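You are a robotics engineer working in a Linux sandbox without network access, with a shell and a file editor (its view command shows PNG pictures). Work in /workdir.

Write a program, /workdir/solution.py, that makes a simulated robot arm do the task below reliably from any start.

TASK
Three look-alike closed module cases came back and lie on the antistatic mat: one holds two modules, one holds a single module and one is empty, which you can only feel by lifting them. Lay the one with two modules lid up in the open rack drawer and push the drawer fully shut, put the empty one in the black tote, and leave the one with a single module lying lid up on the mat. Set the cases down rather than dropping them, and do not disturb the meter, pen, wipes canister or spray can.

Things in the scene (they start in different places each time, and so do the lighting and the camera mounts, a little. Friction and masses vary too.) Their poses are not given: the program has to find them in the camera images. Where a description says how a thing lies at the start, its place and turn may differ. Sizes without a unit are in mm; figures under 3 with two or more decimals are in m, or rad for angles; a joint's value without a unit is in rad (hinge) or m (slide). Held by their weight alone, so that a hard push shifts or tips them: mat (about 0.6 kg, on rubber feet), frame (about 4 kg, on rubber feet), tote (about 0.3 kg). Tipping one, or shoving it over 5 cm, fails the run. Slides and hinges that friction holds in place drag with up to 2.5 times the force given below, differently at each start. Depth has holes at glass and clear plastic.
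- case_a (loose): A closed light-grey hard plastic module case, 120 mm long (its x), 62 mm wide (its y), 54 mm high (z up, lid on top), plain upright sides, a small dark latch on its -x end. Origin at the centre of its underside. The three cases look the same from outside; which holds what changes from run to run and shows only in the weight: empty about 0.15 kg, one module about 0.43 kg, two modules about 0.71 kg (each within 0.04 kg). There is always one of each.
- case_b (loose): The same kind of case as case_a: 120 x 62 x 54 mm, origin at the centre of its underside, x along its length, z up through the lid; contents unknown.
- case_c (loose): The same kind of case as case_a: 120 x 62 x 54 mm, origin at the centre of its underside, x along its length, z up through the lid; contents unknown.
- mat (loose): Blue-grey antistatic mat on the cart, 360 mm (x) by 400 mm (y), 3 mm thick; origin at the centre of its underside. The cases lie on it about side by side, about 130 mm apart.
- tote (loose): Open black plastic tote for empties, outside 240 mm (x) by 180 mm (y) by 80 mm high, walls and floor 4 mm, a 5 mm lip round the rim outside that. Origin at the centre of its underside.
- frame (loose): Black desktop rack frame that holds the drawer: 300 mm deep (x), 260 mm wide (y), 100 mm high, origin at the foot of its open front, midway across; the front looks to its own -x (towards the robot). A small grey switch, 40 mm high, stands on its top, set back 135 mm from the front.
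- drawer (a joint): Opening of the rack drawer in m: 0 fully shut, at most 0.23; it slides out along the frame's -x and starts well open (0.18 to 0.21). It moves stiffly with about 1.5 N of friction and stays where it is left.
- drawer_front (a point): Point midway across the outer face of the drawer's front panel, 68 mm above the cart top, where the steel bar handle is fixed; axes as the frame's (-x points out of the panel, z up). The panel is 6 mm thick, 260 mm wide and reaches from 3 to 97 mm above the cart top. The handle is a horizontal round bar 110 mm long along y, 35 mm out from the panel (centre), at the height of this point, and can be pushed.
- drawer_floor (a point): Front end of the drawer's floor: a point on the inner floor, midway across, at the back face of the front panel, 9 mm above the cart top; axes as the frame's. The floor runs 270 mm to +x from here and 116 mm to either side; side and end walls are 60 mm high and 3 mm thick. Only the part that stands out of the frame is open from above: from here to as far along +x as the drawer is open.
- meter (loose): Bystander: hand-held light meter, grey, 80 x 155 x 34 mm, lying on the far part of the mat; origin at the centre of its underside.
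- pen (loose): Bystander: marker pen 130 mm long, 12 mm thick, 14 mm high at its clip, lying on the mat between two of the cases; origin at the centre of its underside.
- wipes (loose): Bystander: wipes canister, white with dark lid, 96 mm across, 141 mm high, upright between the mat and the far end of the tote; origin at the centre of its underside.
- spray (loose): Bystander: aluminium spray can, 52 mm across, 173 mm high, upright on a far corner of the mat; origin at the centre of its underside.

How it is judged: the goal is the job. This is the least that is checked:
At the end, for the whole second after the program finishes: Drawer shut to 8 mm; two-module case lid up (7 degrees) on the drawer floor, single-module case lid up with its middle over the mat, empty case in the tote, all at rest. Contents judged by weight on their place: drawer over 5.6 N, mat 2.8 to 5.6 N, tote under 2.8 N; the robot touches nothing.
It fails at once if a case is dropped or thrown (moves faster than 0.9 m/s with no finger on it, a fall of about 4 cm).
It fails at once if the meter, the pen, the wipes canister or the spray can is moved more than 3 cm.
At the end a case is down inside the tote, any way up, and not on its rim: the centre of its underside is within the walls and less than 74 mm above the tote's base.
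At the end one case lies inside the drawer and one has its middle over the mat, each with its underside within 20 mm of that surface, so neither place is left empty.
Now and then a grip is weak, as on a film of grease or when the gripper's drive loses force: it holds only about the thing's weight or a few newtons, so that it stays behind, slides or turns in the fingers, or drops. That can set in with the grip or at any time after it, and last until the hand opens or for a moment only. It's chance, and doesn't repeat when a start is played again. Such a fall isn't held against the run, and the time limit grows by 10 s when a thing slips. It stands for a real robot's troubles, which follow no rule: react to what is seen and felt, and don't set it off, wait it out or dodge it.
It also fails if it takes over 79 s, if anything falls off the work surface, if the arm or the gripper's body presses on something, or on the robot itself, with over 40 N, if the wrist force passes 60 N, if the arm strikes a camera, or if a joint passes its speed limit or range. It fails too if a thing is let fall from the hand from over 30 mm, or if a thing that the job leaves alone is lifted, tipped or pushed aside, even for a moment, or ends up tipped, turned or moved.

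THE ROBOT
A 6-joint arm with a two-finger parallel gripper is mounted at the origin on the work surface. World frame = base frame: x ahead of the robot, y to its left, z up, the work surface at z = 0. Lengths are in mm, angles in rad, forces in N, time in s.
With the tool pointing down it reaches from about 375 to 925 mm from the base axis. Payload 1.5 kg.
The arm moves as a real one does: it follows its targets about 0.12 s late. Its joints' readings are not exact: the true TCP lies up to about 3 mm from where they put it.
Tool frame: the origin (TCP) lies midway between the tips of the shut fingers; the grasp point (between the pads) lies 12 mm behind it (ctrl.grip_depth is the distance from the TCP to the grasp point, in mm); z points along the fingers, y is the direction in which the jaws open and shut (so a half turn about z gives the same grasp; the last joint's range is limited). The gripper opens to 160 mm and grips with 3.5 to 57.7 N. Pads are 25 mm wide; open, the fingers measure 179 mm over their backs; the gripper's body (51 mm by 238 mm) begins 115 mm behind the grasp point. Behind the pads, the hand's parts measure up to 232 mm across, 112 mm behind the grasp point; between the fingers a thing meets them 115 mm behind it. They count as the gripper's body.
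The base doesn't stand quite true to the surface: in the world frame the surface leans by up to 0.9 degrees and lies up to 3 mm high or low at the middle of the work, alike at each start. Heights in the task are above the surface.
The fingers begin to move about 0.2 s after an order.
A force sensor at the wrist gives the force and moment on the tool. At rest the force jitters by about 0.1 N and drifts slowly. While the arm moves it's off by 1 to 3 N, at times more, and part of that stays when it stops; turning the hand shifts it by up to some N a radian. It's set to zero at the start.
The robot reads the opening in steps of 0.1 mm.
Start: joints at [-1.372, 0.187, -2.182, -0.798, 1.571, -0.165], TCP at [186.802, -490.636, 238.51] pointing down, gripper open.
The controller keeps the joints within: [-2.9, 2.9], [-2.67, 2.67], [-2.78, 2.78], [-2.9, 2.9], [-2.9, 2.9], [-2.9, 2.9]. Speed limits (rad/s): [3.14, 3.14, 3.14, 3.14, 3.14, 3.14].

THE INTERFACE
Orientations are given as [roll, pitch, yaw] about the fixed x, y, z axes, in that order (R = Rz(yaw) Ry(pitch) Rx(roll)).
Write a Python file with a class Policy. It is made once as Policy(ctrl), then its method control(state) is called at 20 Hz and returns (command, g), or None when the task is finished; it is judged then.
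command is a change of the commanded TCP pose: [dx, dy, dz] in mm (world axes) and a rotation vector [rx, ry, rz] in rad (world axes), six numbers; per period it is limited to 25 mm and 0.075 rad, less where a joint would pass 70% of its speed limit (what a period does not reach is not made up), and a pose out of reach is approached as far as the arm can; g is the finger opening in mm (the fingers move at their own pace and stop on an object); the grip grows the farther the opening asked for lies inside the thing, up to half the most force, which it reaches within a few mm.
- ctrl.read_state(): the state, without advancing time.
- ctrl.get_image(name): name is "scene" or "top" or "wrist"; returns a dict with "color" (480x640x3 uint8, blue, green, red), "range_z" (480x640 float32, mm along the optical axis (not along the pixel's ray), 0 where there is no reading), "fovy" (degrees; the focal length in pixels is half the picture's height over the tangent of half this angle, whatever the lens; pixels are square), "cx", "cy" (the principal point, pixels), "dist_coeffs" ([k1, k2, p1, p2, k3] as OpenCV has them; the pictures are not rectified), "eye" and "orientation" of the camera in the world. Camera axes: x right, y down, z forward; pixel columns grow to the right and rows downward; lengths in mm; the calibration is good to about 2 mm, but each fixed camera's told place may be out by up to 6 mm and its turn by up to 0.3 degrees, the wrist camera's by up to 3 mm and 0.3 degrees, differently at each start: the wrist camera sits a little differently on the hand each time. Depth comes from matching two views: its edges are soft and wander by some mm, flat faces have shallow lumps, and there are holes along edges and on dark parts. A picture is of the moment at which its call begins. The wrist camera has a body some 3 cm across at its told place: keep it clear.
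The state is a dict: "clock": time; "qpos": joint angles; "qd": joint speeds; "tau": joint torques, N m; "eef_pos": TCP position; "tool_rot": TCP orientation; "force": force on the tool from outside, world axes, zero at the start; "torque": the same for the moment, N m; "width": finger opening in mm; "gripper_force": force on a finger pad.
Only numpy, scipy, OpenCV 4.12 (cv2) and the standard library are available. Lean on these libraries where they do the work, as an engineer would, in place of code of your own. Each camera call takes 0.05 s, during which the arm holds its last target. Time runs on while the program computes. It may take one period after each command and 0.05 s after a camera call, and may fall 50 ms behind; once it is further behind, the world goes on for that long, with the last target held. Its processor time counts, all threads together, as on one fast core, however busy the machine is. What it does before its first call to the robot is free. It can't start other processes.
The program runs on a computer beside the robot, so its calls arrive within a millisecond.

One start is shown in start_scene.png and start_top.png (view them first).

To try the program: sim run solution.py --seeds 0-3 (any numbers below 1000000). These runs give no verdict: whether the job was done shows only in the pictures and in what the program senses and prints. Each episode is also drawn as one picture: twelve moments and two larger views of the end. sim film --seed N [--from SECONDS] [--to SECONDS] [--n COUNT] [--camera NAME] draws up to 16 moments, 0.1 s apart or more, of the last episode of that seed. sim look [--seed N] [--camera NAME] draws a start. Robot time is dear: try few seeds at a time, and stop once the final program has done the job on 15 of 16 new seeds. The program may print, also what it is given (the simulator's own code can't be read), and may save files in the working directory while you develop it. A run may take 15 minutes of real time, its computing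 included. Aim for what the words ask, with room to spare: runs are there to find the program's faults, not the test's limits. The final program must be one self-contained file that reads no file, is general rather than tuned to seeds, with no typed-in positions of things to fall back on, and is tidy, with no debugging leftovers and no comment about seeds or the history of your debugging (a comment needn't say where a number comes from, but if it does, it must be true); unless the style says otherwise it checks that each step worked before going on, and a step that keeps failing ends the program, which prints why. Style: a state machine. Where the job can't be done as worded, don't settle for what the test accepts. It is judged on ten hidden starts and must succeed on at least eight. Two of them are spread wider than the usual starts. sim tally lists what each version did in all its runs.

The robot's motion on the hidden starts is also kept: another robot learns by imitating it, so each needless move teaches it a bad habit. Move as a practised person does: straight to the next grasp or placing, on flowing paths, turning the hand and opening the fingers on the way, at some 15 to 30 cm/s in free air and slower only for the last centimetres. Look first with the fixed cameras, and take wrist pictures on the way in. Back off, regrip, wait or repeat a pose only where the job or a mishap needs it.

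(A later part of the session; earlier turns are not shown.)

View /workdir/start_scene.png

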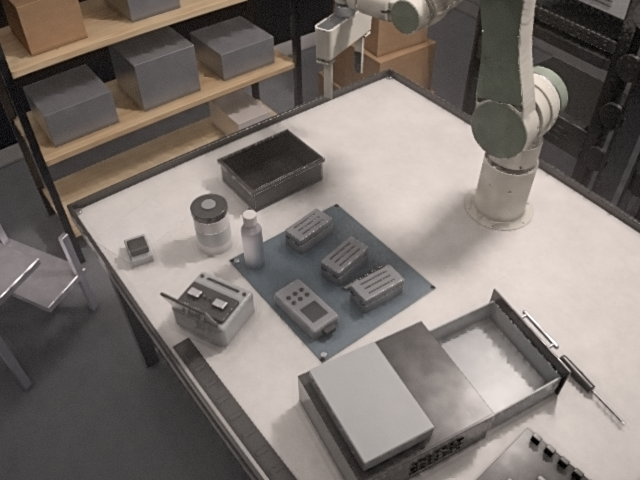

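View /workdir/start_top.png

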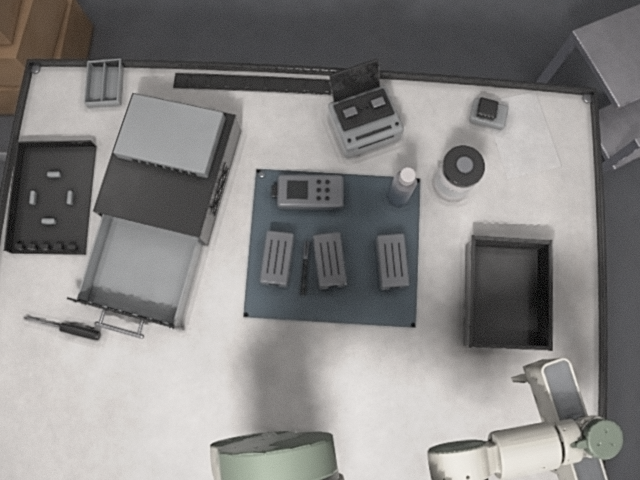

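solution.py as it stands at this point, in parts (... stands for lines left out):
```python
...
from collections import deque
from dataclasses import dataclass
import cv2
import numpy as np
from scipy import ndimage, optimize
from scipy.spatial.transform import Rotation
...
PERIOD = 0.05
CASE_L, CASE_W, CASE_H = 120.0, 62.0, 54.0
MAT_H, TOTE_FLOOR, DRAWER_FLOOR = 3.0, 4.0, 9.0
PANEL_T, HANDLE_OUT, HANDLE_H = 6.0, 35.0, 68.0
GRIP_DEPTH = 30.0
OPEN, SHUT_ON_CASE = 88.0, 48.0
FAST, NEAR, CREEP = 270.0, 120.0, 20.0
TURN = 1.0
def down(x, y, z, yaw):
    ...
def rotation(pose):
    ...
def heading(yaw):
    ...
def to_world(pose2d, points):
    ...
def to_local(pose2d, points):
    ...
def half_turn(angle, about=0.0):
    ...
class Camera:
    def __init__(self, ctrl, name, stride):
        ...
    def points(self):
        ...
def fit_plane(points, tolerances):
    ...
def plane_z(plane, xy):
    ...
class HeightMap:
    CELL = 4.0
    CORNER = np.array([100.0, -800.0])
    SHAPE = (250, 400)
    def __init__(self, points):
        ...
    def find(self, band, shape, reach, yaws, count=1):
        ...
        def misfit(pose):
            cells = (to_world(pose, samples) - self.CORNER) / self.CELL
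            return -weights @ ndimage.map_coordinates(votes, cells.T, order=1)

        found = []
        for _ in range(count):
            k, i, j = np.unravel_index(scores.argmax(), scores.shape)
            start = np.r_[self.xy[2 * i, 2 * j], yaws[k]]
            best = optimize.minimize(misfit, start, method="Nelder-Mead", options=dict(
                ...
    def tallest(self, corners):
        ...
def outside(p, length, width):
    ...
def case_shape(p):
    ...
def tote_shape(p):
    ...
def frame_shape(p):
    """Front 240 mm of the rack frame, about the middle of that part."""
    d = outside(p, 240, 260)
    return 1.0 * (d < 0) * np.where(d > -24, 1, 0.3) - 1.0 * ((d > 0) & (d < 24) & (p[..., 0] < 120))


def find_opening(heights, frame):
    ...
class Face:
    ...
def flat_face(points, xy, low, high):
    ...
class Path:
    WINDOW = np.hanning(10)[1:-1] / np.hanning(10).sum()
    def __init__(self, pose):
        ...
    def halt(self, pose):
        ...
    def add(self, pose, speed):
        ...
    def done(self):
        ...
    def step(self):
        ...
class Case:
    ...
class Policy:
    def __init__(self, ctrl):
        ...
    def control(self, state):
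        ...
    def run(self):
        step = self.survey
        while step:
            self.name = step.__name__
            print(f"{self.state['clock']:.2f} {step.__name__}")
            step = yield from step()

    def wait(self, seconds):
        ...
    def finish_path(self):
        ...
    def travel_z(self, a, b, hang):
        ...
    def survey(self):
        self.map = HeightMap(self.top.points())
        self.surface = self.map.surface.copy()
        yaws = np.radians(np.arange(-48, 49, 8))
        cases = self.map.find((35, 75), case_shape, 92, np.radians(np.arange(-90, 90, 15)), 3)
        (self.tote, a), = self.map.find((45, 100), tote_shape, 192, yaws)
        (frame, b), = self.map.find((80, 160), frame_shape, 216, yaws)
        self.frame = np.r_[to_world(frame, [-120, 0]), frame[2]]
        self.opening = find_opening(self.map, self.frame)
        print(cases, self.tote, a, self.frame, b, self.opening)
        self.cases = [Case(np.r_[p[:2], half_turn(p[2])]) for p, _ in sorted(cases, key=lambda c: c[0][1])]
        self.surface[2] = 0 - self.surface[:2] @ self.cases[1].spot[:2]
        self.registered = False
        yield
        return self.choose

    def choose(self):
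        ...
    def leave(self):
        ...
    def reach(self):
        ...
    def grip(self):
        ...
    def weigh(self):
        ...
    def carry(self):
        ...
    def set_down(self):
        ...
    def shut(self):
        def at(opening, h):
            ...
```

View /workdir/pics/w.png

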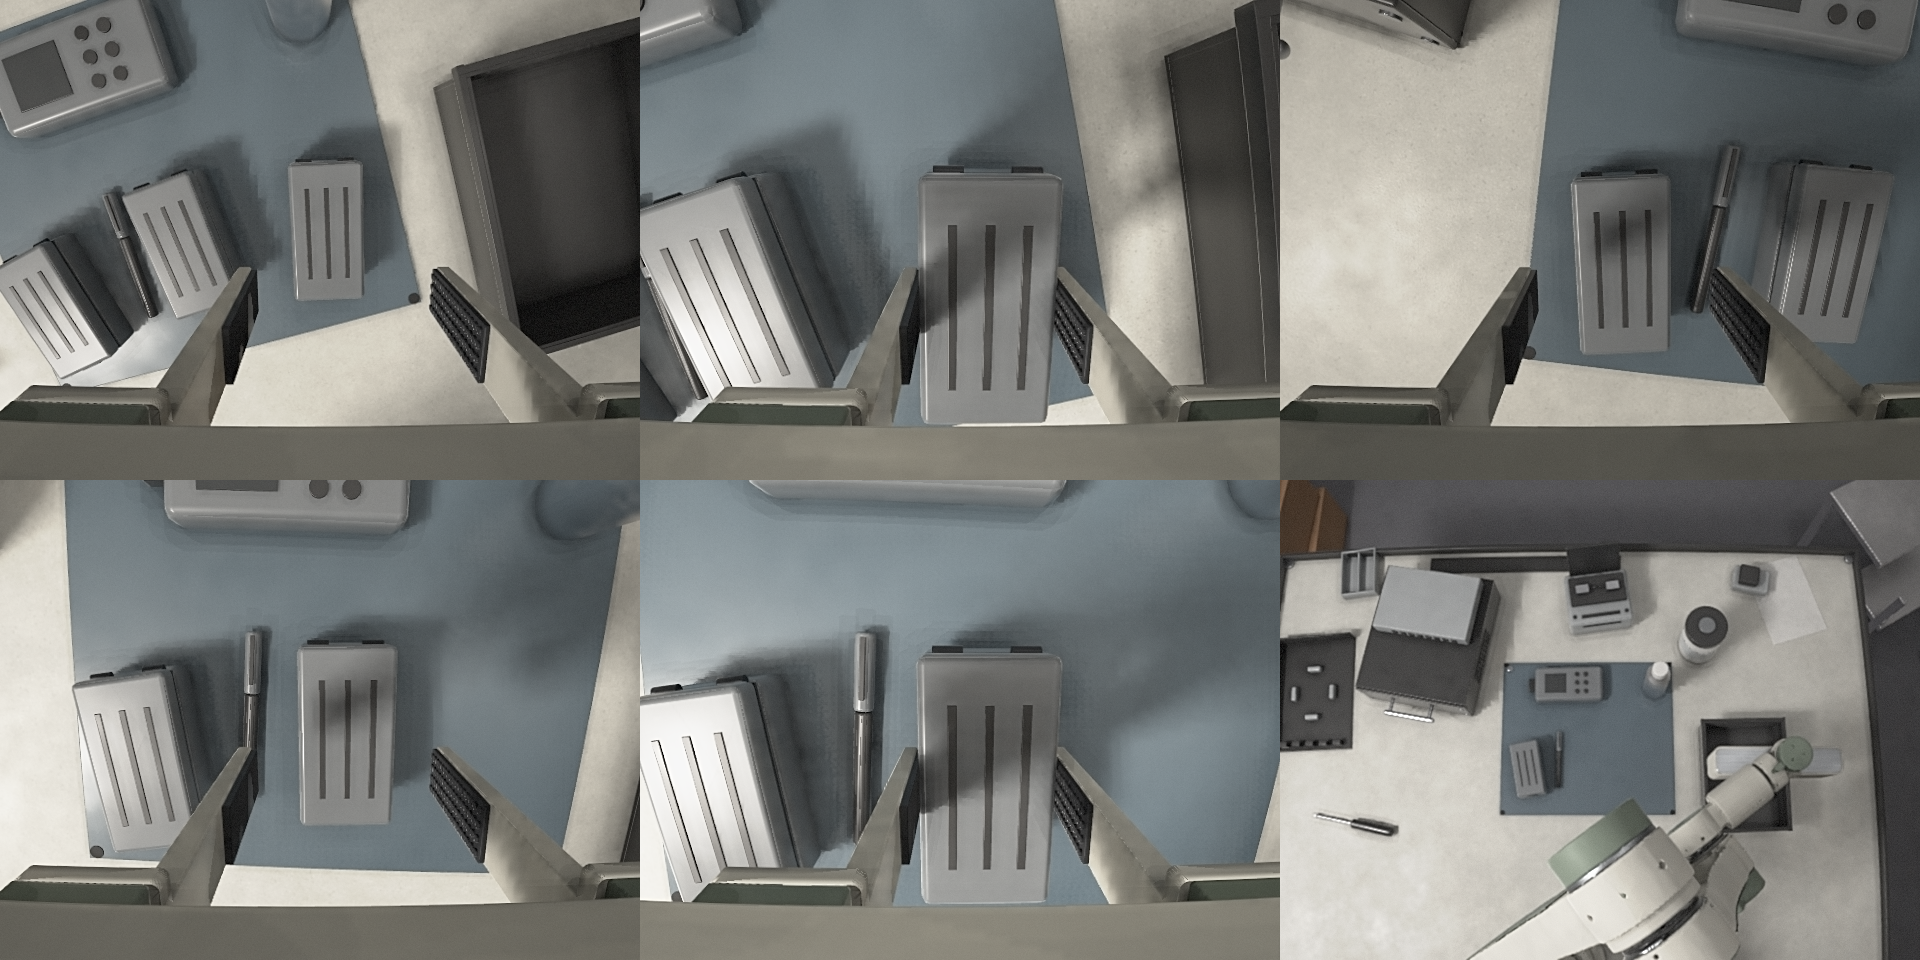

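```bash
cd /workdir; cat > solution.py <<'E'
"""Sort three look-alike module cases by weight into a drawer, onto a mat and into a tote.

Policy is a state machine. Each state is a generator that yields once per control
period and returns the next state:

    survey -> reach -> close_in -> grip -> weigh -> carry -> set_down -> release -> shut
                ^                                                          |         |
                +------------------------ next case -----------------------+---------+

A case that slips is set down and gripped again; one that falls leads to `search`.
Lengths are in mm. A pose is [x, y, z, roll, pitch, yaw], a place is [x, y, yaw].
"""
from collections import Counter, deque
from dataclasses import dataclass

import cv2
import numpy as np
from scipy import ndimage, optimize
from scipy.spatial.transform import Rotation

cv2.setNumThreads(1)

PERIOD = 0.05
UP = np.array([0.0, 0.0, 1.0])

# The things.
CASE_L, CASE_W, CASE_H = 120.0, 62.0, 54.0
MAT_H = 3.0
TOTE_L, TOTE_W, TOTE_H, TOTE_WALL, TOTE_LIP = 240.0, 180.0, 80.0, 4.0, 5.0
FRAME_W, FRAME_FRONT = 260.0, 240.0     # FRAME_FRONT: the part that is matched in the height map
DRAWER_W, DRAWER_FLOOR, DRAWER_RIM, DRAWER_WALL = 232.0, 9.0, 69.0, 3.0
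PANEL_T, PANEL_H = 6.0, 97.0
HANDLE_OUT, HANDLE_H = 41.0, 68.0       # HANDLE_OUT: from the panel to the near side of the bar
WEIGHTS = {"empty": 1.47, "single": 4.22, "double": 6.97}   # N
WEIGHT_TOLERANCE = 1.05                 # N

# The hand.
FINGER_W, FINGER_T = 28.0, 10.0
BODY_L, BODY_W, BODY_ABOVE_TIPS = 238.0, 51.0, 124.0
GRIP_DEPTH = 30.0                       # fingertips below the top face: well above the pen
JAW_PLAY, SQUEEZE, PUSH_OPENING = 26.0, 14.0, 40.0
FIRM_GRIP = 15.0                        # N

# Motion, in mm/s and rad/s, and the forces that end it, in N.
FAST, BRISK, NEAR, CREEP, TURN = 270.0, 190.0, 120.0, 22.0, 0.9
CLEARANCE = 28.0
WEIGHING_LIFT = 16.0
TOUCH, STOP, BUMP = 3.0, 6.0, 14.0
MAX_TRIES = 5


class Failure(Exception):
    """A step cannot be done; the text says why."""


# ---------------------------------------------------------------- geometry

def hand_down(xy, z, yaw):
    return np.r_[xy[:2], z, np.pi, 0.0, yaw]


def make_pose(position, turn):
    roll, pitch, yaw = turn.as_euler("xyz")
    return np.r_[position, roll % (2 * np.pi), pitch, yaw]


def rotation(pose):
    return Rotation.from_euler("xyz", pose[3:])


def at_height(pose, z):
    return np.r_[pose[:2], z, pose[3:]]


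def raised(pose, dz):
    return at_height(pose, pose[2] + dz)


def heading(yaw):
    return np.array([np.cos(yaw), np.sin(yaw)])


def half_turn(yaw, about=0.0):
    """`yaw` or its opposite, whichever is nearer to `about`."""
    return about + (yaw - about + np.pi / 2) % np.pi - np.pi / 2


def to_world(place, points):
    c, s = heading(place[2])
    return np.asarray(points) @ np.array([[c, s], [-s, c]]) + place[:2]


def to_local(place, points):
    c, s = heading(place[2])
    return (np.asarray(points)[..., :2] - place[:2]) @ np.array([[c, -s], [s, c]])


def moved(place, dx):
    return np.r_[to_world(place, [dx, 0.0]), place[2]]


def corners(place, length, width):
    return to_world(place, np.array([[1, 1], [1, -1], [-1, -1], [-1, 1]]) * [length / 2, width / 2])


def outside(points, length, width):
    """How far points lie outside a rectangle about the origin (negative inside)."""
    return np.maximum(np.abs(points[..., 0]) - length / 2, np.abs(points[..., 1]) - width / 2)


def fit_plane(points, tolerances):
    """[a, b, c] of z = ax + by + c, dropping outliers by each tolerance in turn."""
    design = np.c_[points[:, :2], np.ones(len(points))]
    plane = np.array([0.0, 0.0, np.median(points[:, 2])])
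    for tolerance in tolerances:
        keep = np.abs(design @ plane - points[:, 2]) < tolerance
        if keep.sum() >= 3:
            plane = np.linalg.lstsq(design[keep], points[keep, 2], rcond=None)[0]
    return plane


def plane_z(plane, xy):
    return np.asarray(xy)[..., :2] @ plane[:2] + plane[2]


# -------------------------------------------------------------- perception

class Camera:
    """Turns pictures into clouds: rows of world x, y, z and grey value."""

    def __init__(self, ctrl, name, stride):
        self.ctrl, self.name, self.stride, self.rays = ctrl, name, stride, None

    def cloud(self, ceiling=None):
        """Parts higher than `ceiling` (the arm) are left out, with their blurred edges."""
        image = self.ctrl.get_image(self.name)
        pick = np.s_[::self.stride, ::self.stride]
        if self.rays is None:
            rows, cols = image["range_z"].shape
            focal = rows / 2 / np.tan(np.radians(image["fovy"]) / 2)
            matrix = np.array([[focal, 0, image["cx"]], [0, focal, image["cy"]], [0, 0, 1]])
            pixels = np.dstack(np.meshgrid(np.arange(cols), np.arange(rows)))[pick].astype(np.float32)
            flat = cv2.undistortPoints(pixels.reshape(-1, 1, 2), matrix, np.asarray(image["dist_coeffs"]))
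            self.rays = np.dstack([flat.reshape(pixels.shape), np.ones(pixels.shape[:2], np.float32)])
        depth = image["range_z"][pick]
        turn = Rotation.from_euler("xyz", image["orientation"]).as_matrix()
        points = (self.rays * depth[..., None]).reshape(-1, 3) @ turn.T + image["eye"]
        keep = depth > 0
        if ceiling is not None:
            high = keep & (points[:, 2].reshape(depth.shape) > ceiling)
            keep &= cv2.dilate(high.astype(np.uint8), np.ones((13, 13), np.uint8)) == 0
        grey = cv2.cvtColor(image["color"], cv2.COLOR_BGR2GRAY)[pick]
        return np.c_[points, grey.ravel()][keep.ravel()]


class HeightMap:
    """Heights above the work surface on a grid; NaN where nothing was seen."""
    CELL = 4.0
    SHAPE = (250, 400)

    def __init__(self, cloud, surface, corner=(100.0, -800.0)):
        self.corner = np.array(corner)
        heights, cells = cloud[:, 2] - plane_z(surface, cloud), self.cells(cloud)
        keep = (cells >= 0).all(1) & (cells < self.SHAPE).all(1) & (heights > -20)
        grid = np.full(self.SHAPE, -np.inf)
        np.maximum.at(grid, tuple(cells[keep].T), heights[keep])
        self.height = np.where(np.isfinite(grid), grid, np.nan)

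    def cells(self, points):
        return np.rint((points[:, :2] - self.corner) / self.CELL).astype(np.int32)

    def xy(self, cells):
        return np.asarray(cells) * self.CELL + self.corner

    def region(self, points):
        mask = np.zeros(self.SHAPE, np.uint8)
        cv2.fillConvexPoly(mask, cv2.convexHull(self.cells(points)[:, ::-1].copy()), 1)
        return mask > 0

    def tallest(self, points):
        return np.nan_to_num(self.height[self.region(points)]).max(initial=0.0)

    def paint(self, place, length, width, height):
        self.height[self.region(corners(place, length, width))] = height

    def find(self, name, band, shape, radius, yaws, count=1):
        """Places where heights within `band` best match the weight function `shape`."""
        inside = (self.height > band[0]) & (self.height < band[1])
        votes = np.where(inside, 1, np.where(np.isnan(self.height), 0, -1)).astype(np.float32)
        votes = cv2.GaussianBlur(votes, (0, 0), 1.0)

        def patch(spacing):
            ticks = np.arange(-(radius // spacing), radius // spacing + 1) * spacing
            return np.dstack(np.meshgrid(ticks, ticks, indexing="ij"))

        coarse, kernel = votes[::2, ::2].copy(), patch(2 * self.CELL)
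        scores = np.array([cv2.filter2D(coarse, -1, shape(to_local([0, 0, yaw], kernel)).astype(np.float32),
                                        borderType=cv2.BORDER_CONSTANT) for yaw in yaws])
        samples = patch(5.0).reshape(-1, 2)
        samples = samples[shape(samples) != 0]
        weights = shape(samples) / np.abs(shape(samples)).sum()

        def misfit(place):
            cells = (to_world(place, samples) - self.corner) / self.CELL
            return -weights @ ndimage.map_coordinates(votes, cells.T, order=1)

        places = []
        for _ in range(count):
            k, i, j = np.unravel_index(scores.argmax(), scores.shape)
            start = np.r_[self.xy([2 * i, 2 * j]), yaws[k]]
            simplex = np.vstack([start, start + np.diag([4.0, 4.0, 0.04])])
            best = optimize.minimize(misfit, start, method="Nelder-Mead",
                                     options=dict(initial_simplex=simplex, xatol=0.3, fatol=1e-3))
            if -best.fun < 0.35:
                raise Failure(f"cannot find {name} in the top picture")
            places.append(best.x)
            scores[:, max(i - 7, 0):i + 8, max(j - 7, 0):j + 8] = -np.inf
        return places

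    def newcomer(self, before):
        """x, y and height of the thickest thing that stands here but not in the map `before`."""
        known = ndimage.maximum_filter(np.nan_to_num(before.height), 3)
        new = ndimage.binary_closing(self.height - known > 25)
        thickness = ndimage.gaussian_filter(ndimage.distance_transform_edt(new), 2.0)
        i, j = np.unravel_index(thickness.argmax(), self.SHAPE)
        if thickness[i, j] * self.CELL < 10:
            return None
        return np.r_[self.xy([i, j]), np.nanmedian(self.height[i - 2:i + 3, j - 2:j + 3])]


def case_shape(points):
    d = outside(points, CASE_L, CASE_W)
    return 1.0 * (d < 0) - 1.0 * ((d > 0) & (d < 16))


def tote_shape(points):
    d = np.abs(outside(points, TOTE_L, TOTE_W))
    return 1.0 * (d < 7) - 0.5 * ((d > 12) & (d < 26))


def frame_shape(points):
    d = outside(points, FRAME_FRONT, FRAME_W)
    return (d < 0) * np.where(d > -24, 1.0, 0.3) - ((d > 0) & (d < 24) & (points[..., 0] < FRAME_FRONT / 2))


def drawer_opening(heights, frame):
    """From where the front panel stands, between the handle and the side walls."""
    x, y = to_local(frame, heights.xy(np.argwhere(heights.height > 45))).T
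    panel = (np.abs(y) > 62) & (np.abs(y) < 102) & (x > -260) & (x < -130)
    if panel.sum() < 10:
        raise Failure("cannot find the front of the open drawer in the top picture")
    return -np.median(x[panel]) - PANEL_T / 2


@dataclass
class Face:
    """The upper face of a case."""
    centre: np.ndarray
    along: np.ndarray
    normal: np.ndarray
    length: float
    width: float
    ribbed: bool        # shows the three dark ribs of the lid

    @property
    def place(self):
        return np.r_[self.centre[:2], half_turn(np.arctan2(self.along[1], self.along[0]))]

    @property
    def tilt(self):
        return np.arccos(min(self.normal[2], 1.0))

    @property
    def size(self):
        """The case's true length, width and height, as it lies."""
        if self.length < 85:
            return CASE_W, CASE_H, CASE_L
        if self.ribbed or self.width > 56:
            return CASE_L, CASE_W, CASE_H
        return CASE_L, CASE_H, CASE_W


def find_face(cloud, near):
    """The flat, case-sized face at about the point `near`, or None."""
    cell, size = 2.5, 90
    cloud = cloud[outside(cloud[:, :2] - near[:2], 220, 220) < 0]
    offset = cloud[:, :2] - near[:2]
    seed = cloud[(np.hypot(*offset.T) < 18) & (np.abs(cloud[:, 2] - near[2]) < 35)]
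    if len(seed) < 20:
        return None
    plane = fit_plane(seed, (12, 5, 3))
    cells = tuple(np.rint(offset / cell).astype(int).T + size // 2)
    for _ in range(3):
        flush = np.abs(cloud[:, 2] - plane_z(plane, cloud)) < 5
        mask = np.zeros((size, size), np.uint8)
        mask[cells[0][flush], cells[1][flush]] = 1
        mask = ndimage.binary_fill_holes(cv2.morphologyEx(mask, cv2.MORPH_CLOSE, np.ones((3, 3), np.uint8)))
        mask = cv2.morphologyEx(mask.astype(np.uint8), cv2.MORPH_OPEN,
                                cv2.getStructuringElement(cv2.MORPH_ELLIPSE, (9, 9)))
        labels = cv2.connectedComponents(mask)[1]
        if not labels[size // 2, size // 2]:
            return None
        mask = labels == labels[size // 2, size // 2]
        points = cloud[flush & mask[cells]]
        plane = fit_plane(points, (60, 3, 2))

    patch = (np.argwhere(mask) - size // 2) * cell + near[:2]
    patch = np.c_[patch, plane_z(plane, patch)]
    spread, axes = np.linalg.eigh(np.cov(patch.T))
    width, length = np.sqrt(12 * spread[1:])
    if not (44 < width < 72 and 50 < length < 135):
        return None
    centre = patch.mean(0)
    across, along = ((points[:, :3] - centre) @ axes[:, 1:]).T
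    middle = (np.abs(along) < 30) & (np.abs(across) < 24)
    grey = points[middle, 3]
    ribs = abs(np.mean((grey / grey.mean() - 1) * np.exp(2j * np.pi * across[middle] / 16.5)))
    print("   ribs", round(ribs, 3), round(length, 1), round(width, 1))
    return Face(centre, axes[:, 2], axes[:, 0] * np.sign(axes[2, 0]), length, width, ribs > 0.04)


# ------------------------------------------------------------------ motion

class Path:
    """Straight moves, smoothed by a moving window that rounds corners, starts and stops."""
    BEAT = PERIOD / 2
    WINDOW = np.hanning(20) / np.hanning(20).sum()
    LAG = 6     # beats by which the arm trails its target

    def __init__(self, pose):
        self.restart(pose)

    def restart(self, pose):
        self.pose = self.end = pose
        self.ahead = deque()
        self.recent = deque([pose] * len(self.WINDOW), len(self.WINDOW))
        self.past = deque([pose], self.LAG + 1)

    def add(self, pose, speed):
        change = pose - self.end
        seconds = max(np.linalg.norm(change[:3]) / speed, np.linalg.norm(change[3:]) / TURN)
        self.ahead.extend(np.linspace(self.end, pose, int(np.ceil(seconds / self.BEAT)) + 1)[1:])
        self.end = pose

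    def cut(self):
        """Drop the rest of the plan and ease to a stop."""
        self.ahead.clear()
        self.end = self.recent[-1]

    def halt(self):
        """Stop at once, where the arm has got to."""
        self.restart(self.past[0])

    def done(self):
        return not self.ahead and np.allclose(self.pose, self.end, rtol=0, atol=0.05)

    def advance(self, beats):
        for _ in range(beats):
            self.recent.append(self.ahead.popleft() if self.ahead else self.recent[-1])
            self.pose = self.WINDOW @ np.array(self.recent)
            self.past.append(self.pose)
        return self.pose


# --------------------------------------------------------------- the policy

@dataclass(eq=False)
class Case:
    home: np.ndarray    # its place on the mat at the start
    place: np.ndarray   # where it was last seen lying
    top: float = MAT_H + CASE_H
    kind: str = None
    sorted: bool = False


@dataclass
class Grasp:
    pose: np.ndarray
    span: float         # the case's size between the jaws
    opening: float
    height: float       # the case's height as it lies


class Policy:
    def __init__(self, ctrl):
        self.top_camera, self.wrist_camera = Camera(ctrl, "top", 1), Camera(ctrl, "wrist", 2)
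        self.state = ctrl.read_state()
        self.sent = self.hand()
        self.path = Path(self.sent)
        self.fingers = self.state["width"]
        self.forces = deque(maxlen=6)
        self.beats = 2
        self.tries = Counter()
        self.registered = False
        self.machine = self.run()

    def control(self, state):
        self.state = state
        self.forces.append(np.array(state["force"]))
        try:
            next(self.machine)
        except StopIteration:
            return None
        pose = self.path.advance(self.beats)
        self.beats = 2
        command = np.r_[pose[:3] - self.sent[:3], (rotation(pose) * rotation(self.sent).inv()).as_rotvec()]
        self.sent = pose
        return command, self.fingers

    def run(self):
        step = self.survey
        try:
            while step:
                self.name = step.__name__
                print(f"{self.state['clock']:.2f} {step.__name__}")
                step = yield from step()
            print("done: cases sorted, drawer shut")
        except Failure as why:
            print(f"giving up in {step.__name__}: {why}")
            self.path.cut()
            yield from self.settle()

    # ---- sensing and bookkeeping

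    def hand(self):
        return make_pose(self.state["eef_pos"], Rotation.from_euler("xyz", self.state["tool_rot"]))

    def force(self, samples):
        return np.mean(list(self.forces)[-samples:], axis=0)

    def level(self, xy, height):
        """World z of a height above the work surface."""
        return plane_z(self.surface, xy) + height

    def top_of(self, case):
        return np.r_[case.place[:2], self.level(case.place, case.top)]

    def holding(self):
        return abs(self.state["width"] - self.grasp.span) < 9

    def retry(self, step, why):
        """Count a mishap, and give up on a step that keeps failing."""
        self.tries[step] += 1
        if self.tries[step] >= MAX_TRIES:
            raise Failure(f"{why} ({MAX_TRIES} tries)")
        print(f"{why}; trying again")

    def note(self, case, face):
        """Record where a case lies."""
        case.place, case.top = face.place, face.centre[2] - self.level(face.centre, 0)

    def obstacles(self):
        """The map of the fixed things with the other cases drawn in."""
        heights = copy(self.fixed)
        heights.height = heights.height.copy()
        for case in self.cases:
            if case is not self.case:
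                heights.paint(case.place, CASE_L, CASE_W, case.top)
        return heights

    def register(self, shift):
        """Correct what the top camera saw by its offset from the nearer wrist camera."""
        for xy in [self.tote, self.frame, self.fixed.corner] + [p for c in self.cases for p in (c.home, c.place)]:
            xy[:2] += shift[:2]
        self.surface[2] += shift[2] - self.surface[:2] @ shift[:2]
        self.registered = True

    def destination(self, kind):
        """Middle, free length and width, and floor height of where a kind of case belongs."""
        if kind == "empty":
            return self.tote, TOTE_L, TOTE_W, TOTE_WALL
        if kind == "double":
            return moved(self.frame, -self.opening / 2), self.opening, DRAWER_W, DRAWER_FLOOR
        return self.case.home, CASE_L, CASE_L, MAT_H

    def in_place(self, face):
        """Whether the case with this upper face lies as the job asks."""
        if face is None or self.case.kind is None:
            return False
        place, length, width, floor = self.destination(self.case.kind)
        gap = face.centre[2] - face.size[2] - self.level(face.centre, floor)
        return (outside(to_local(place, face.centre), length, width) < -20 and abs(gap) < 10
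                and face.tilt < 0.07 and (face.ribbed or self.case.kind == "empty"))

    # ---- planning

    def fly_to(self, pose, hang=0.0):
        """Up, across and clear of all on the way, to above `pose`; `hang` is a load's reach below the tips."""
        start, heights = self.path.end, self.obstacles()

        def tallest(length, width):
            return heights.tallest(np.vstack([corners(p[[0, 1, 5]], length, width) for p in (start, pose)]))

        long_side = CASE_L + 40 if hang else FINGER_W + 40
        need = max(max(tallest(long_side, self.fingers + 70), MAT_H + CASE_H, self.case.top) + hang,
                   tallest(BODY_W + 40, BODY_L + 40) - BODY_ABOVE_TIPS)
        z = self.level((start + pose) / 2, need + CLEARANCE)
        if start[2] < z:
            self.path.add(at_height(start, z), FAST)
        self.path.add(at_height(pose, max(z, pose[2])), FAST)

    def plan_grasp(self, face, cloud):
        """The first grasp, across the case or else along it, that leaves room for the hand."""
        length, width, height = face.size
        normal = face.normal if face.tilt > 0.06 else UP
        tips = face.centre - GRIP_DEPTH * normal
        cloud = cloud[np.abs((cloud[:, :3] - tips) @ normal - GRIP_DEPTH / 2) < GRIP_DEPTH / 2 + 5, :3]
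        heights = self.obstacles()
        for span, ahead in ((width, face.along), (length, np.cross(normal, face.along))):
            ahead = ahead * (1 if ahead[:2] @ heading(self.path.end[5] / 2) > 0 else -1)
            pose = make_pose(tips, Rotation.align_vectors([-normal, ahead], [UP, [1, 0, 0]], [np.inf, 1])[0])
            body = corners(pose[[0, 1, 5]], BODY_W + 10, BODY_L + 10)
            if self.level(tips, heights.tallest(body)) > tips[2] + BODY_ABOVE_TIPS:
                continue
            x, y, _ = np.abs(rotation(pose).inv().apply(cloud - tips)).T
            for opening in (span + JAW_PLAY, span + JAW_PLAY / 2):
                under = (x < FINGER_W / 2 + 2) & (y > span / 2 + 7) & (y < opening / 2 + FINGER_T + 2)
                if under.sum() < 15:
                    return Grasp(pose, span, opening, height)
        return None

    def laying_pose(self, face, place, floor):
        """The hand pose that lays the held case level at `place`, from its face as seen in the hand."""
        lengthwise = self.grasp.span == CASE_L and place is not self.case.place
        yaw = half_turn(place[2] + (np.pi / 2 if lengthwise and self.case.kind != "double" else 0),
                        self.path.end[5] / 2)
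        lid = np.r_[place[:2], self.level(place, floor + self.grasp.height)]
        pose = hand_down(lid, lid[2] - GRIP_DEPTH, yaw)
        if face is None or not self.slipped(face):
            return pose
        into_hand = rotation(self.hand()).inv()
        normal = (rotation(pose) * into_hand).apply(face.normal)
        turn = Rotation.align_vectors(UP, normal)[0] * rotation(pose)
        return make_pose(lid - (turn * into_hand).apply(face.centre - self.hand()[:3]), turn)

    def slipped(self, face):
        """Whether the held case has slid or turned in the fingers."""
        into_hand = rotation(self.hand()).inv()
        depth = -into_hand.apply(face.centre - self.hand()[:3])[2]
        print("   hold", round(depth, 1), into_hand.apply(face.normal).round(3), self.state["gripper_force"])
        return abs(depth - GRIP_DEPTH) > 5 or -into_hand.apply(face.normal)[2] < np.cos(0.07)

    def next_case(self):
        """Choose the nearest unsorted case. The last one's contents follow from the other two."""
        left = [case for case in self.cases if not case.sorted]
        if len(left) == 1 and left[0].kind is None:
            left[0].kind, = WEIGHTS.keys() - {case.kind for case in self.cases}
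            if left[0].kind == "single" and not self.tries["fall"]:
                left = []
        if not left:
            return self.withdraw
        self.case = min(left, key=lambda case: np.linalg.norm(case.place[:2] - self.path.end[:2]))
        return self.reach

    def case_sorted(self):
        self.case.sorted = True
        return self.shut if self.case.kind == "double" else self.next_case()

    # ---- short actions used by the states

    def wait(self, seconds):
        for _ in range(round(seconds / PERIOD)):
            yield

    def settle(self):
        while not self.path.done():
            yield

    def picture(self, ceiling=None):
        """A wrist cloud. The steps before and after it make up for the period it costs."""
        self.beats = 3
        yield
        self.beats = 3
        return self.wrist_camera.cloud(ceiling)

    def held_face(self):
        cloud = yield from self.picture()
        hand = self.hand()
        return find_face(cloud, hand[:3] - rotation(hand).apply(UP) * GRIP_DEPTH * 0.7)

    # ---- states

    def survey(self):
        """Find cases, tote and drawer with the top camera."""
        while True:
            cloud = self.top_camera.cloud(ceiling=210)
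            low = cloud[::23]
            self.surface = fit_plane(low[(np.abs(low[:, 2]) < 35) & (np.hypot(*low[:, :2].T) < 950)], (15, 8, 5, 5))
            heights = HeightMap(cloud, self.surface)
            yaws = np.radians(np.arange(-48, 49, 8))
            try:
                places = heights.find("three cases", (35, 75), case_shape, 92, np.radians(np.arange(-90, 90, 15)), 3)
                self.tote, = heights.find("the tote", (45, 100), tote_shape, 192, yaws)
                frame, = heights.find("the rack frame", (80, 160), frame_shape, 216, yaws)
                self.frame = moved(frame, -FRAME_FRONT / 2)
                self.opening = drawer_opening(heights, self.frame)
                break
            except Failure as why:
                self.retry("survey", str(why))
                yield

        # Thin walls read too low in the depth picture, so draw them at their known heights.
        drawer = moved(self.frame, -self.opening / 2)
        heights.paint(drawer, self.opening, DRAWER_W + 2 * DRAWER_WALL + 8, DRAWER_RIM)
        heights.paint(drawer, self.opening, DRAWER_W - 8, DRAWER_FLOOR)
        heights.paint(moved(self.frame, -self.opening - PANEL_T / 2), PANEL_T, FRAME_W, PANEL_H)
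        heights.paint(self.tote, TOTE_L + 2 * TOTE_LIP, TOTE_W + 2 * TOTE_LIP, TOTE_H)
        heights.paint(self.tote, TOTE_L - 4 * TOTE_WALL, TOTE_W - 4 * TOTE_WALL, TOTE_WALL)
        self.cases = []
        for place in places:
            place[2] = half_turn(place[2])
            heights.paint(place, CASE_L + 24, CASE_W + 24, MAT_H)
            self.cases.append(Case(place, place.copy()))
        self.fixed = heights
        self.surface[2] = -self.surface[:2] @ np.mean(places, axis=0)[:2]
        return self.next_case()

    def reach(self):
        """Fly to the case, opening the fingers on the way."""
        top = self.top_of(self.case)
        yaw = half_turn(self.case.place[2], self.path.end[5] / 2)
        self.fingers = CASE_W + JAW_PLAY
        self.fly_to(hand_down(top, top[2] + (40 if self.registered else 70), yaw))
        self.path.add(hand_down(top, top[2] + 18, yaw), NEAR)
        while np.linalg.norm(self.state["eef_pos"][:2] - top[:2]) > 22 and not self.path.done():
            yield
            if not self.path.ahead:
                break
        return self.close_in

    def close_in(self):
        """Take a wrist picture of the case and bring the fingers down beside it."""
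        cloud = yield from self.picture()
        face = find_face(cloud, self.top_of(self.case))
        if face is None:
            self.retry(self.case, "the case is not where it was expected")
            return self.search
        print("   face", (face.centre - self.top_of(self.case)).round(1), (self.hand()[:3] - face.centre).round())
        if not self.registered:
            self.register(face.centre - self.top_of(self.case))
        self.note(self.case, face)
        if self.in_place(face):
            self.path.cut()
            return self.case_sorted()
        self.grasp = self.plan_grasp(face, cloud)
        if self.grasp is None:
            self.retry(self.case, "no room for the fingers beside the case")
            return self.search

        self.path.cut()
        hover = np.r_[self.grasp.pose[:3] - rotation(self.grasp.pose).apply(UP) * (GRIP_DEPTH + 15),
                      self.grasp.pose[3:]]
        change = hover - self.path.end
        if np.linalg.norm(change[:2]) > 6 or np.linalg.norm(change[3:]) > 0.12:
            self.path.add(at_height(self.path.end, max(hover[2], self.path.end[2])), NEAR)
            self.path.add(hover, NEAR)
        if self.grasp.opening > self.fingers + 1:
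            self.path.add(hover, NEAR)
            yield from self.settle()
            self.fingers = self.grasp.opening
            yield from self.wait(0.4)
        self.fingers = self.grasp.opening
        self.path.add(raised(self.grasp.pose, 8), NEAR)
        self.path.add(self.grasp.pose, NEAR / 2)
        free = self.force(6)
        while not self.path.done():
            if np.linalg.norm(self.state["force"] - free) > BUMP:
                self.path.halt()
                self.retry(self.case, "a finger met something beside the case")
                return self.search
            yield
        return self.grip

    def grip(self):
        """Shut the fingers; the force sensor's zero is read before they touch."""
        self.fingers = self.grasp.span - SQUEEZE
        yield from self.wait(0.3)
        self.tare = self.force(3)
        for _ in range(20):
            if self.holding() and self.state["gripper_force"] > FIRM_GRIP:
                return self.weigh
            yield
        self.retry(self.case, "no firm grip on the case")
        return self.let_go

    def weigh(self):
        """Lift the case a little, hold it still and read its weight."""
        if self.case.kind:
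            return self.carry
        self.path.add(raised(self.grasp.pose, WEIGHING_LIFT), NEAR / 2)
        yield from self.settle()
        yield from self.wait(0.5)
        face = yield from self.held_face()
        weight = (self.tare - self.force(6))[2]
        kind = min(WEIGHTS.keys() - {case.kind for case in self.cases}, key=lambda k: abs(WEIGHTS[k] - weight))
        if face is None or self.slipped(face) or self.state["gripper_force"] < FIRM_GRIP:
            self.retry(self.case, "the case slipped while it was weighed")
        elif abs(WEIGHTS[kind] - weight) > WEIGHT_TOLERANCE:
            self.retry(self.case, f"the weight of {weight:.1f} N is unclear")
        else:
            print(f"{weight:.1f} N: {kind}")
            self.case.kind = kind
            if kind != "single" or np.linalg.norm(self.case.place[:2] - self.case.home[:2]) > 20:
                return self.carry
        self.goal = self.grasp.pose
        return self.set_down

    def carry(self):
        """Take the case to above its destination and see how it sits in the hand by then."""
        place, _, _, floor = self.destination(self.case.kind)
        self.fly_to(self.laying_pose(None, place, floor), hang=self.grasp.height - GRIP_DEPTH)
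        while self.path.ahead:
            if not self.holding():
                return self.fallen()
            if np.linalg.norm((self.state["force"] - self.tare)[:2]) > BUMP:
                self.path.halt()
                self.retry(self.case, "the case met something on the way")
                self.path.add(raised(self.path.end, CLEARANCE), NEAR)
                yield from self.settle()
                return self.carry
            yield
        face = yield from self.held_face()
        self.goal = self.laying_pose(face, place, floor)
        self.path.add(at_height(self.goal, self.path.end[2]), NEAR)
        # A case that cannot be made out may hang lower, so feel for the floor early.
        self.path.add(raised(self.goal, 22 if face else 60), BRISK)
        self.case.place, self.case.top = place.copy(), floor + self.grasp.height
        return self.set_down

    def set_down(self):
        """Lower the case until its weight is off the wrist and it presses lightly on its place."""
        self.path.add(raised(self.goal, 7), NEAR * 0.7)
        self.path.add(raised(self.goal, -10), CREEP)
        while not self.path.done():
            gap = self.state["eef_pos"][2] - self.goal[2]
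            if not self.holding():
                return self.fallen()
            if (self.state["force"] - self.tare)[2] > (TOUCH if gap < 12 else STOP):
                self.path.halt()
                break
            yield
        print("   touch", round(gap, 1), (self.state["force"] - self.tare).round(1))
        return self.let_go

    def let_go(self):
        """Open the fingers and see whether the case lies as it should."""
        self.fingers = self.grasp.opening
        for _ in range(20):
            yield
            if self.state["width"] > self.grasp.span + 2:
                break
        face = find_face((yield from self.picture()), self.top_of(self.case))
        if face is not None:
            self.note(self.case, face)
        if self.in_place(face):
            return self.case_sorted()
        if self.case.kind:
            self.retry(self.case, "the case does not lie right")
        return self.close_in if face else self.search

    def fallen(self):
        self.path.cut()
        self.tries["fall"] += 1
        self.retry(self.case, "the case slipped out of the fingers")
        self.case.place = self.hand()[[0, 1, 5]]
        return self.search

    def search(self):
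        """Look down from higher up for the case: the one thing that is new in the height map."""
        self.path.cut()
        self.fingers = max(self.fingers, self.grasp.opening if self.grasp else 0, CASE_W + JAW_PLAY)
        view = hand_down(self.case.place, self.level(self.case.place, 210), half_turn(self.path.end[5]))
        self.fly_to(view)
        yield from self.settle()
        cloud = yield from self.picture(ceiling=view[2] - 20)
        found = HeightMap(cloud, self.surface, self.fixed.corner).newcomer(self.obstacles())
        if found is None:
            cloud = self.top_camera.cloud(ceiling=view[2] - 20)
            found = HeightMap(cloud, self.surface, self.fixed.corner).newcomer(self.obstacles())
        if found is None:
            self.retry(self.case, "the case is nowhere to be seen")
            return self.search
        self.case.place, self.case.top = np.r_[found[:2], view[5]], found[2]
        face = find_face(cloud, self.top_of(self.case))
        if face is not None:
            self.note(self.case, face)
        return self.case_sorted() if self.in_place(face) else self.reach

    def shut(self):
        """Push the drawer in by its handle until the frame stops it."""
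        def pushing(opening):
            place = moved(self.frame, -opening - PANEL_T - HANDLE_OUT - FINGER_W / 2)
            return hand_down(place, self.level(place, HANDLE_H - 14), place[2])

        start = pushing(self.opening + 18)
        self.fly_to(start)
        self.path.add(start, BRISK)
        self.path.add(pushing(self.opening - 6), NEAR * 0.7)
        self.path.add(pushing(14), BRISK * 0.9)
        self.path.add(pushing(-14), CREEP)
        inward, free, drag = heading(self.frame[2]), self.force(1), deque(maxlen=30)
        stopped = False
        while not (stopped or self.path.done()):
            yield
            if self.state["eef_pos"][2] > self.level(start, DRAWER_FLOOR + CASE_W + 10):
                self.fingers = PUSH_OPENING
            left = (pushing(0) - self.hand())[:2] @ inward
            drag.append((free - self.state["force"])[:2] @ inward)
            stopped = drag[-1] > (np.median(drag) + STOP if left < 25 else BUMP + 4)
            stopped |= (self.state["force"] - free)[2] > BUMP + 4
        print("   shut", round(left, 1), np.median(drag), (self.state["force"] - free).round(1))
        self.path.halt()
        self.path.add(self.path.end + np.r_[-20 * inward, 8, 0, 0, 0], NEAR)
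        if stopped and left < 10:
            return self.next_case()
        self.retry("shut", f"the drawer does not shut (about {left:.0f} mm open)")
        self.opening = max(left, 0) + 10
        return self.shut

    def withdraw(self):
        """Lift the hand clear of what it touched last."""
        self.path.add(raised(self.path.end, 50), BRISK)
        yield from self.settle()
E
sed -i 's/^from collections import Counter, deque/from collections import Counter, deque\nfrom copy import copy/; s/^        self.registered = False$/        self.registered = False\n        self.grasp = None/' solution.py
cat solution.py devtail.py > dev.py; sim run dev.py --seeds 2-5
```

```text
seed 2: stopped at 32.54 s: the program stopped with an error, or used up its computing time (32.54 s, 0.09 s of it while the program computed)
  peaks (forces smoothed over 0.04 s; joint_speed as a share of its limit): {'wrist_N': 17.95, 'joint_speed': 0.29}
  printed:
    Traceback (most recent call last):
      File "/workdir/dev.py", line 843, in control
        s.log['im'].append(('top',st,s.ctrl.c.get_image('top')))
                                     ^^^^^^
    AttributeError: 'Policy' object has no attribute 'ctrl'
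    0.00 survey
    0.00 reach
    2.19 close_in
       ribs 0.111 116.3 60.0
       face [-9.5  1.8 -1. ] [ 5. -7. 68.]
    3.29 grip
    3.69 weigh
       ribs 0.102 118.5 62.2
       hold 28.2 [ 0.007  0.004 -1.   ] 28.817651867866516
    4.4 N: single
    4.94 set_down
       touch 1.8 [-4.8  1.7  6.5]
    5.74 let_go
       ribs 0.112 116.9 64.3
    6.04 reach
    6.99 close_in
       ribs 0.109 117.6 59.1
       face [ 0.8 -0.6 -0.3] [ -1. -23.  39.]
    7.99 grip
    8.39 weigh
       ribs 0.106 117.5 61.7
       hold 12.5 [ 0.004  0.008 -1.   ] 9.05358182033524
    the case slipped while it was weighed; trying again
    9.64 set_down
       touch -7.8 [-0.5  1.9  0.5]
    10.94 let_go
       ribs 0.11 110.3 62.4
    11.24 close_in
       ribs 0.11 110.5 60.4
       face [ 0.4 -0.9  0. ] [ -3.  -2. -38.]
    15.19 grip
    15.59 weigh
       ribs 0.106 119.9 61.4
       hold 28.6 [ 0.021  0.006 -1.   ] 28.82015436887741
    7.1 N: double
    16.84 carry
       ribs 0.114 120.3 60.9
       hold 28.6 [ 0.021  0.007 -1.   ] 28.81509929895401
    18.99 set_down
       touch 0.1 [-2.3 -0.1  6.2]
    20.59 let_go
       ribs 0.13 123.5 60.5
    20.89 shut
       shut 1.9 2.5741868645934822 [-9.8 -2.3  7.9]
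    24.69 reach
    26.29 close_in
       ribs 0.103 116.7 59.3
       face [ 1.3 -1.9 -0.5] [-1. 29. 44.]
    27.29 grip
    27.69 weigh
    27.69 carry
       ribs 0.096 116.3 62.1
       hold 28.2 [ 0.008  0.007 -1.   ] 28.527101576328278
    30.09 set_down
       touch 1.6 [-0.3  0.7  3.8]
    31.49 let_go
       ribs 0.091 116.0 64.4
    31.79 withdraw
    done: cases sorted, drawer shut
seed 3: stopped at 20.57 s: the program stopped with an error, or used up its computing time (20.57 s, 0.12 s of it while the program computed)
  peaks (forces smoothed over 0.04 s; joint_speed as a share of its limit): {'wrist_N': 22.82, 'joint_speed': 0.26}
  printed:
    Traceback (most recent call last):
      File "/workdir/dev.py", line 843, in control
        s.log['im'].append(('top',st,s.ctrl.c.get_image('top')))
                                     ^^^^^^
    AttributeError: 'Policy' object has no attribute 'ctrl'
    0.00 survey
    0.00 reach
    2.22 close_in
       ribs 0.114 115.9 59.7
       face [ 0.3  6.3 -0.6] [ -7. -13.  69.]
    3.32 grip
    3.72 weigh
       ribs 0.117 113.1 61.6
       hold 28.3 [ 0.01   0.011 -1.   ] 28.766282200813293
    1.4 N: empty
    4.97 carry
       ribs 0.116 112.2 61.6
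       hold 28.3 [ 0.01   0.012 -1.   ] 28.76626878976822
    6.32 set_down
       touch 0.7 [-1.9  1.8  5.4]
    7.77 let_go
       ribs 0.118 110.7 65.0
    8.07 reach
    10.12 close_in
       ribs 0.116 115.2 59.7
       face [-3.  -0.6  0.6] [  5. -16.  52.]
    11.12 grip
    11.52 weigh
       ribs 0.121 113.7 61.8
       hold 28.3 [ 0.007  0.009 -1.   ] 28.66794615983963
    7.3 N: double
    12.77 carry
       ribs 0.114 112.1 60.5
       hold 28.4 [ 0.006  0.009 -1.   ] 28.666231334209442
    14.52 set_down
       touch 2.8 [-2.  -1.4  3.8]
    15.82 let_go
       ribs 0.121 112.1 64.4
    16.12 shut
       shut 3.1 3.9925022992564982 [-11.2  -4.3  10.4]
    19.67 withdraw
    done: cases sorted, drawer shut
seed 4: stopped at 24.73 s: the program stopped with an error, or used up its computing time (24.73 s, 0.18 s of it while the program computed)
  peaks (forces smoothed over 0.04 s; joint_speed as a share of its limit): {'wrist_N': 26.32, 'joint_speed': 0.4}
  printed:
    Traceback (most recent call last):
      File "/workdir/dev.py", line 843, in control
        s.log['im'].append(('top',st,s.ctrl.c.get_image('top')))
                                     ^^^^^^
    AttributeError: 'Policy' object has no attribute 'ctrl'
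    0.00 survey
    0.00 reach
    2.03 close_in
       ribs 0.084 115.7 58.9
       face [ 7.3  2.3 -3.2] [-12. -12.  74.]
    3.13 grip
    3.53 weigh
       ribs 0.073 104.2 61.8
       hold 28.2 [ 0.009  0.009 -1.   ] 28.798848688602448
    7.2 N: double
    4.78 carry
       ribs 0.078 104.7 61.9
       hold 28.2 [ 0.009  0.01  -1.   ] 28.79809409379959
    7.13 set_down
       touch 0.8 [-4.3 -1.6  7.4]
    8.53 let_go
       ribs 0.081 103.2 65.0
    8.83 shut
       shut 7.8 3.951900145714321 [-12.4   0.4  11.3]
    12.33 reach
    14.13 close_in
       ribs 0.074 115.9 60.0
       face [-4.4  2.  -0. ] [13.  5. 69.]
    15.18 grip
    15.58 weigh
       ribs 0.076 103.7 61.9
       hold 28.4 [ 0.01   0.009 -1.   ] 28.80554348230362
    4.3 N: single
    16.83 set_down
       touch 1.8 [-4.8 -1.2  7.3]
    17.63 let_go
       ribs 0.079 102.9 65.4
    17.93 reach
    18.93 close_in
       ribs 0.08 116.9 60.2
       face [-2.5  0.2  0. ] [ 0. 26. 39.]
    19.93 grip
    20.33 weigh
    20.33 carry
       ribs 0.075 105.2 62.5
       hold 28.4 [ 0.011  0.01  -1.   ] 28.713954091072083
    22.23 set_down
       touch 0.7 [-2.1  1.5  5.8]
    23.68 let_go
       ribs 0.073 103.8 64.3
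    23.98 withdraw
    done: cases sorted, drawer shut
seed 5: stopped at 18.45 s: the program stopped with an error, or used up its computing time (18.45 s, 0.1 s of it while the program computed)
  peaks (forces smoothed over 0.04 s; joint_speed as a share of its limit): {'wrist_N': 17.59, 'joint_speed': 0.25}
  printed:
    Traceback (most recent call last):
      File "/workdir/dev.py", line 843, in control
        s.log['im'].append(('top',st,s.ctrl.c.get_image('top')))
                                     ^^^^^^
    AttributeError: 'Policy' object has no attribute 'ctrl'
    0.00 survey
    0.00 reach
    2.20 close_in
       ribs 0.098 116.0 59.4
       face [ 8.3  2.1 -1.3] [-12.  -7.  68.]
    3.30 grip
    3.70 weigh
       ribs 0.098 101.8 61.5
       hold 28.1 [ 0.008  0.004 -1.   ] 28.832870721817017
    6.8 N: double
    4.95 carry
       ribs 0.093 102.6 62.0
       hold 28.1 [ 0.008  0.005 -1.   ] 28.832118809223175
    7.50 set_down
       touch 0.6 [-3.2 -2.7  9.5]
    9.10 let_go
       ribs 0.099 101.4 63.3
    9.40 shut
       shut 10.7 3.2470885107177483 [-9.7 -0.9  8.6]
    the drawer does not shut (about 11 mm open); trying again
    12.65 shut
       shut 10.7 -8.763283357661678 [ 0.5 -1.  -0.6]
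    the drawer does not shut (about 11 mm open); trying again
    14.10 shut
       shut 10.7 -8.486057075301852 [ 0.3 -0.2 -0.1]
    the drawer does not shut (about 11 mm open); trying again
    15.55 shut
       shut 10.7 -8.161431790219128 [0.1 0.1 0.2]
    the drawer does not shut (about 11 mm open); trying again
    17.00 shut
       shut 10.7 -7.694681940331161 [-0.1 -0.1 -0.2]
    giving up in shut: the drawer does not shut (about 11 mm open) (5 tries)
seed 2 drawn, picture: /workdir/pics/film_18_2.png
seed 3 drawn, picture: /workdir/pics/film_18_3.png
seed 4 drawn, picture: /workdir/pics/film_18_4.png
seed 5 drawn, picture: /workdir/pics/film_18_5.png
4 run
```

View /workdir/pics/film_18_5.png

```bash
cd /workdir; sed -i "s/s.ctrl.c.get_image('top')/s.top_camera.ctrl.c.get_image('top')/" devtail.py
python3 - <<'E'
import re
s=open('devtail.py').read()
s=s.replace("            s.log['im'].append(('top',st,s.top","            s.log['im'].append(('wrist',st,s.top_camera.ctrl.c.get_image('wrist')))\n            s.log['im'].append(('top',st,s.top")
open('devtail.py','w').write(s)
E
cat solution.py devtail.py > dev.py; sim run dev.py --seeds 5 | grep -E "seed|log|shut|face"
```

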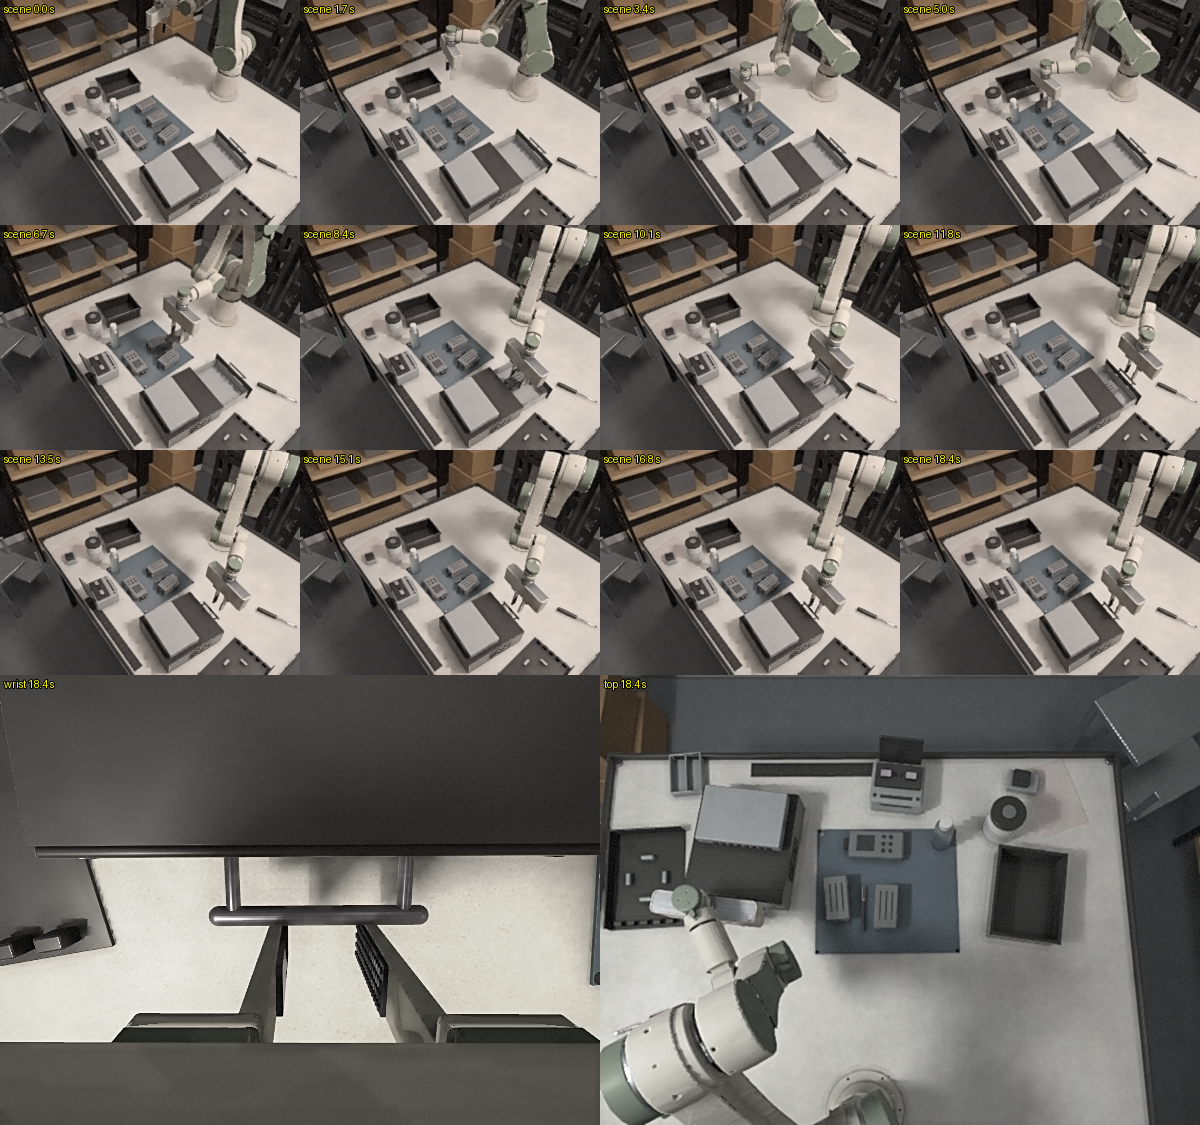

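```text
seed 5: ran (19.86 s, 0.11 s of it while the program computed)
       face [ 8.4  1.9 -1.2] [-12.  -7.  68.]
    9.41 shut
       shut 10.8 3.1110355142769937 [-9.9 -0.7  8.9]
    the drawer does not shut (about 11 mm open); trying again
    12.66 shut
       shut 10.8 -9.147025158457998 [ 0.4 -1.3 -0.3]
    the drawer does not shut (about 11 mm open); trying again
    14.11 shut
       shut 10.8 -8.75979559278006 [ 0.  -0.1 -0.1]
    the drawer does not shut (about 11 mm open); trying again
    15.56 shut
       shut 10.8 -8.767541237116392 [0.2 0.2 0.6]
    the drawer does not shut (about 11 mm open); trying again
    17.01 shut
       shut 10.8 -8.307389880743068 [ 0.2 -0.  -0.5]
    giving up in shut: the drawer does not shut (about 11 mm open) (5 tries)
    log 2
seed 5 drawn, picture: /workdir/pics/film_19_5.png
```

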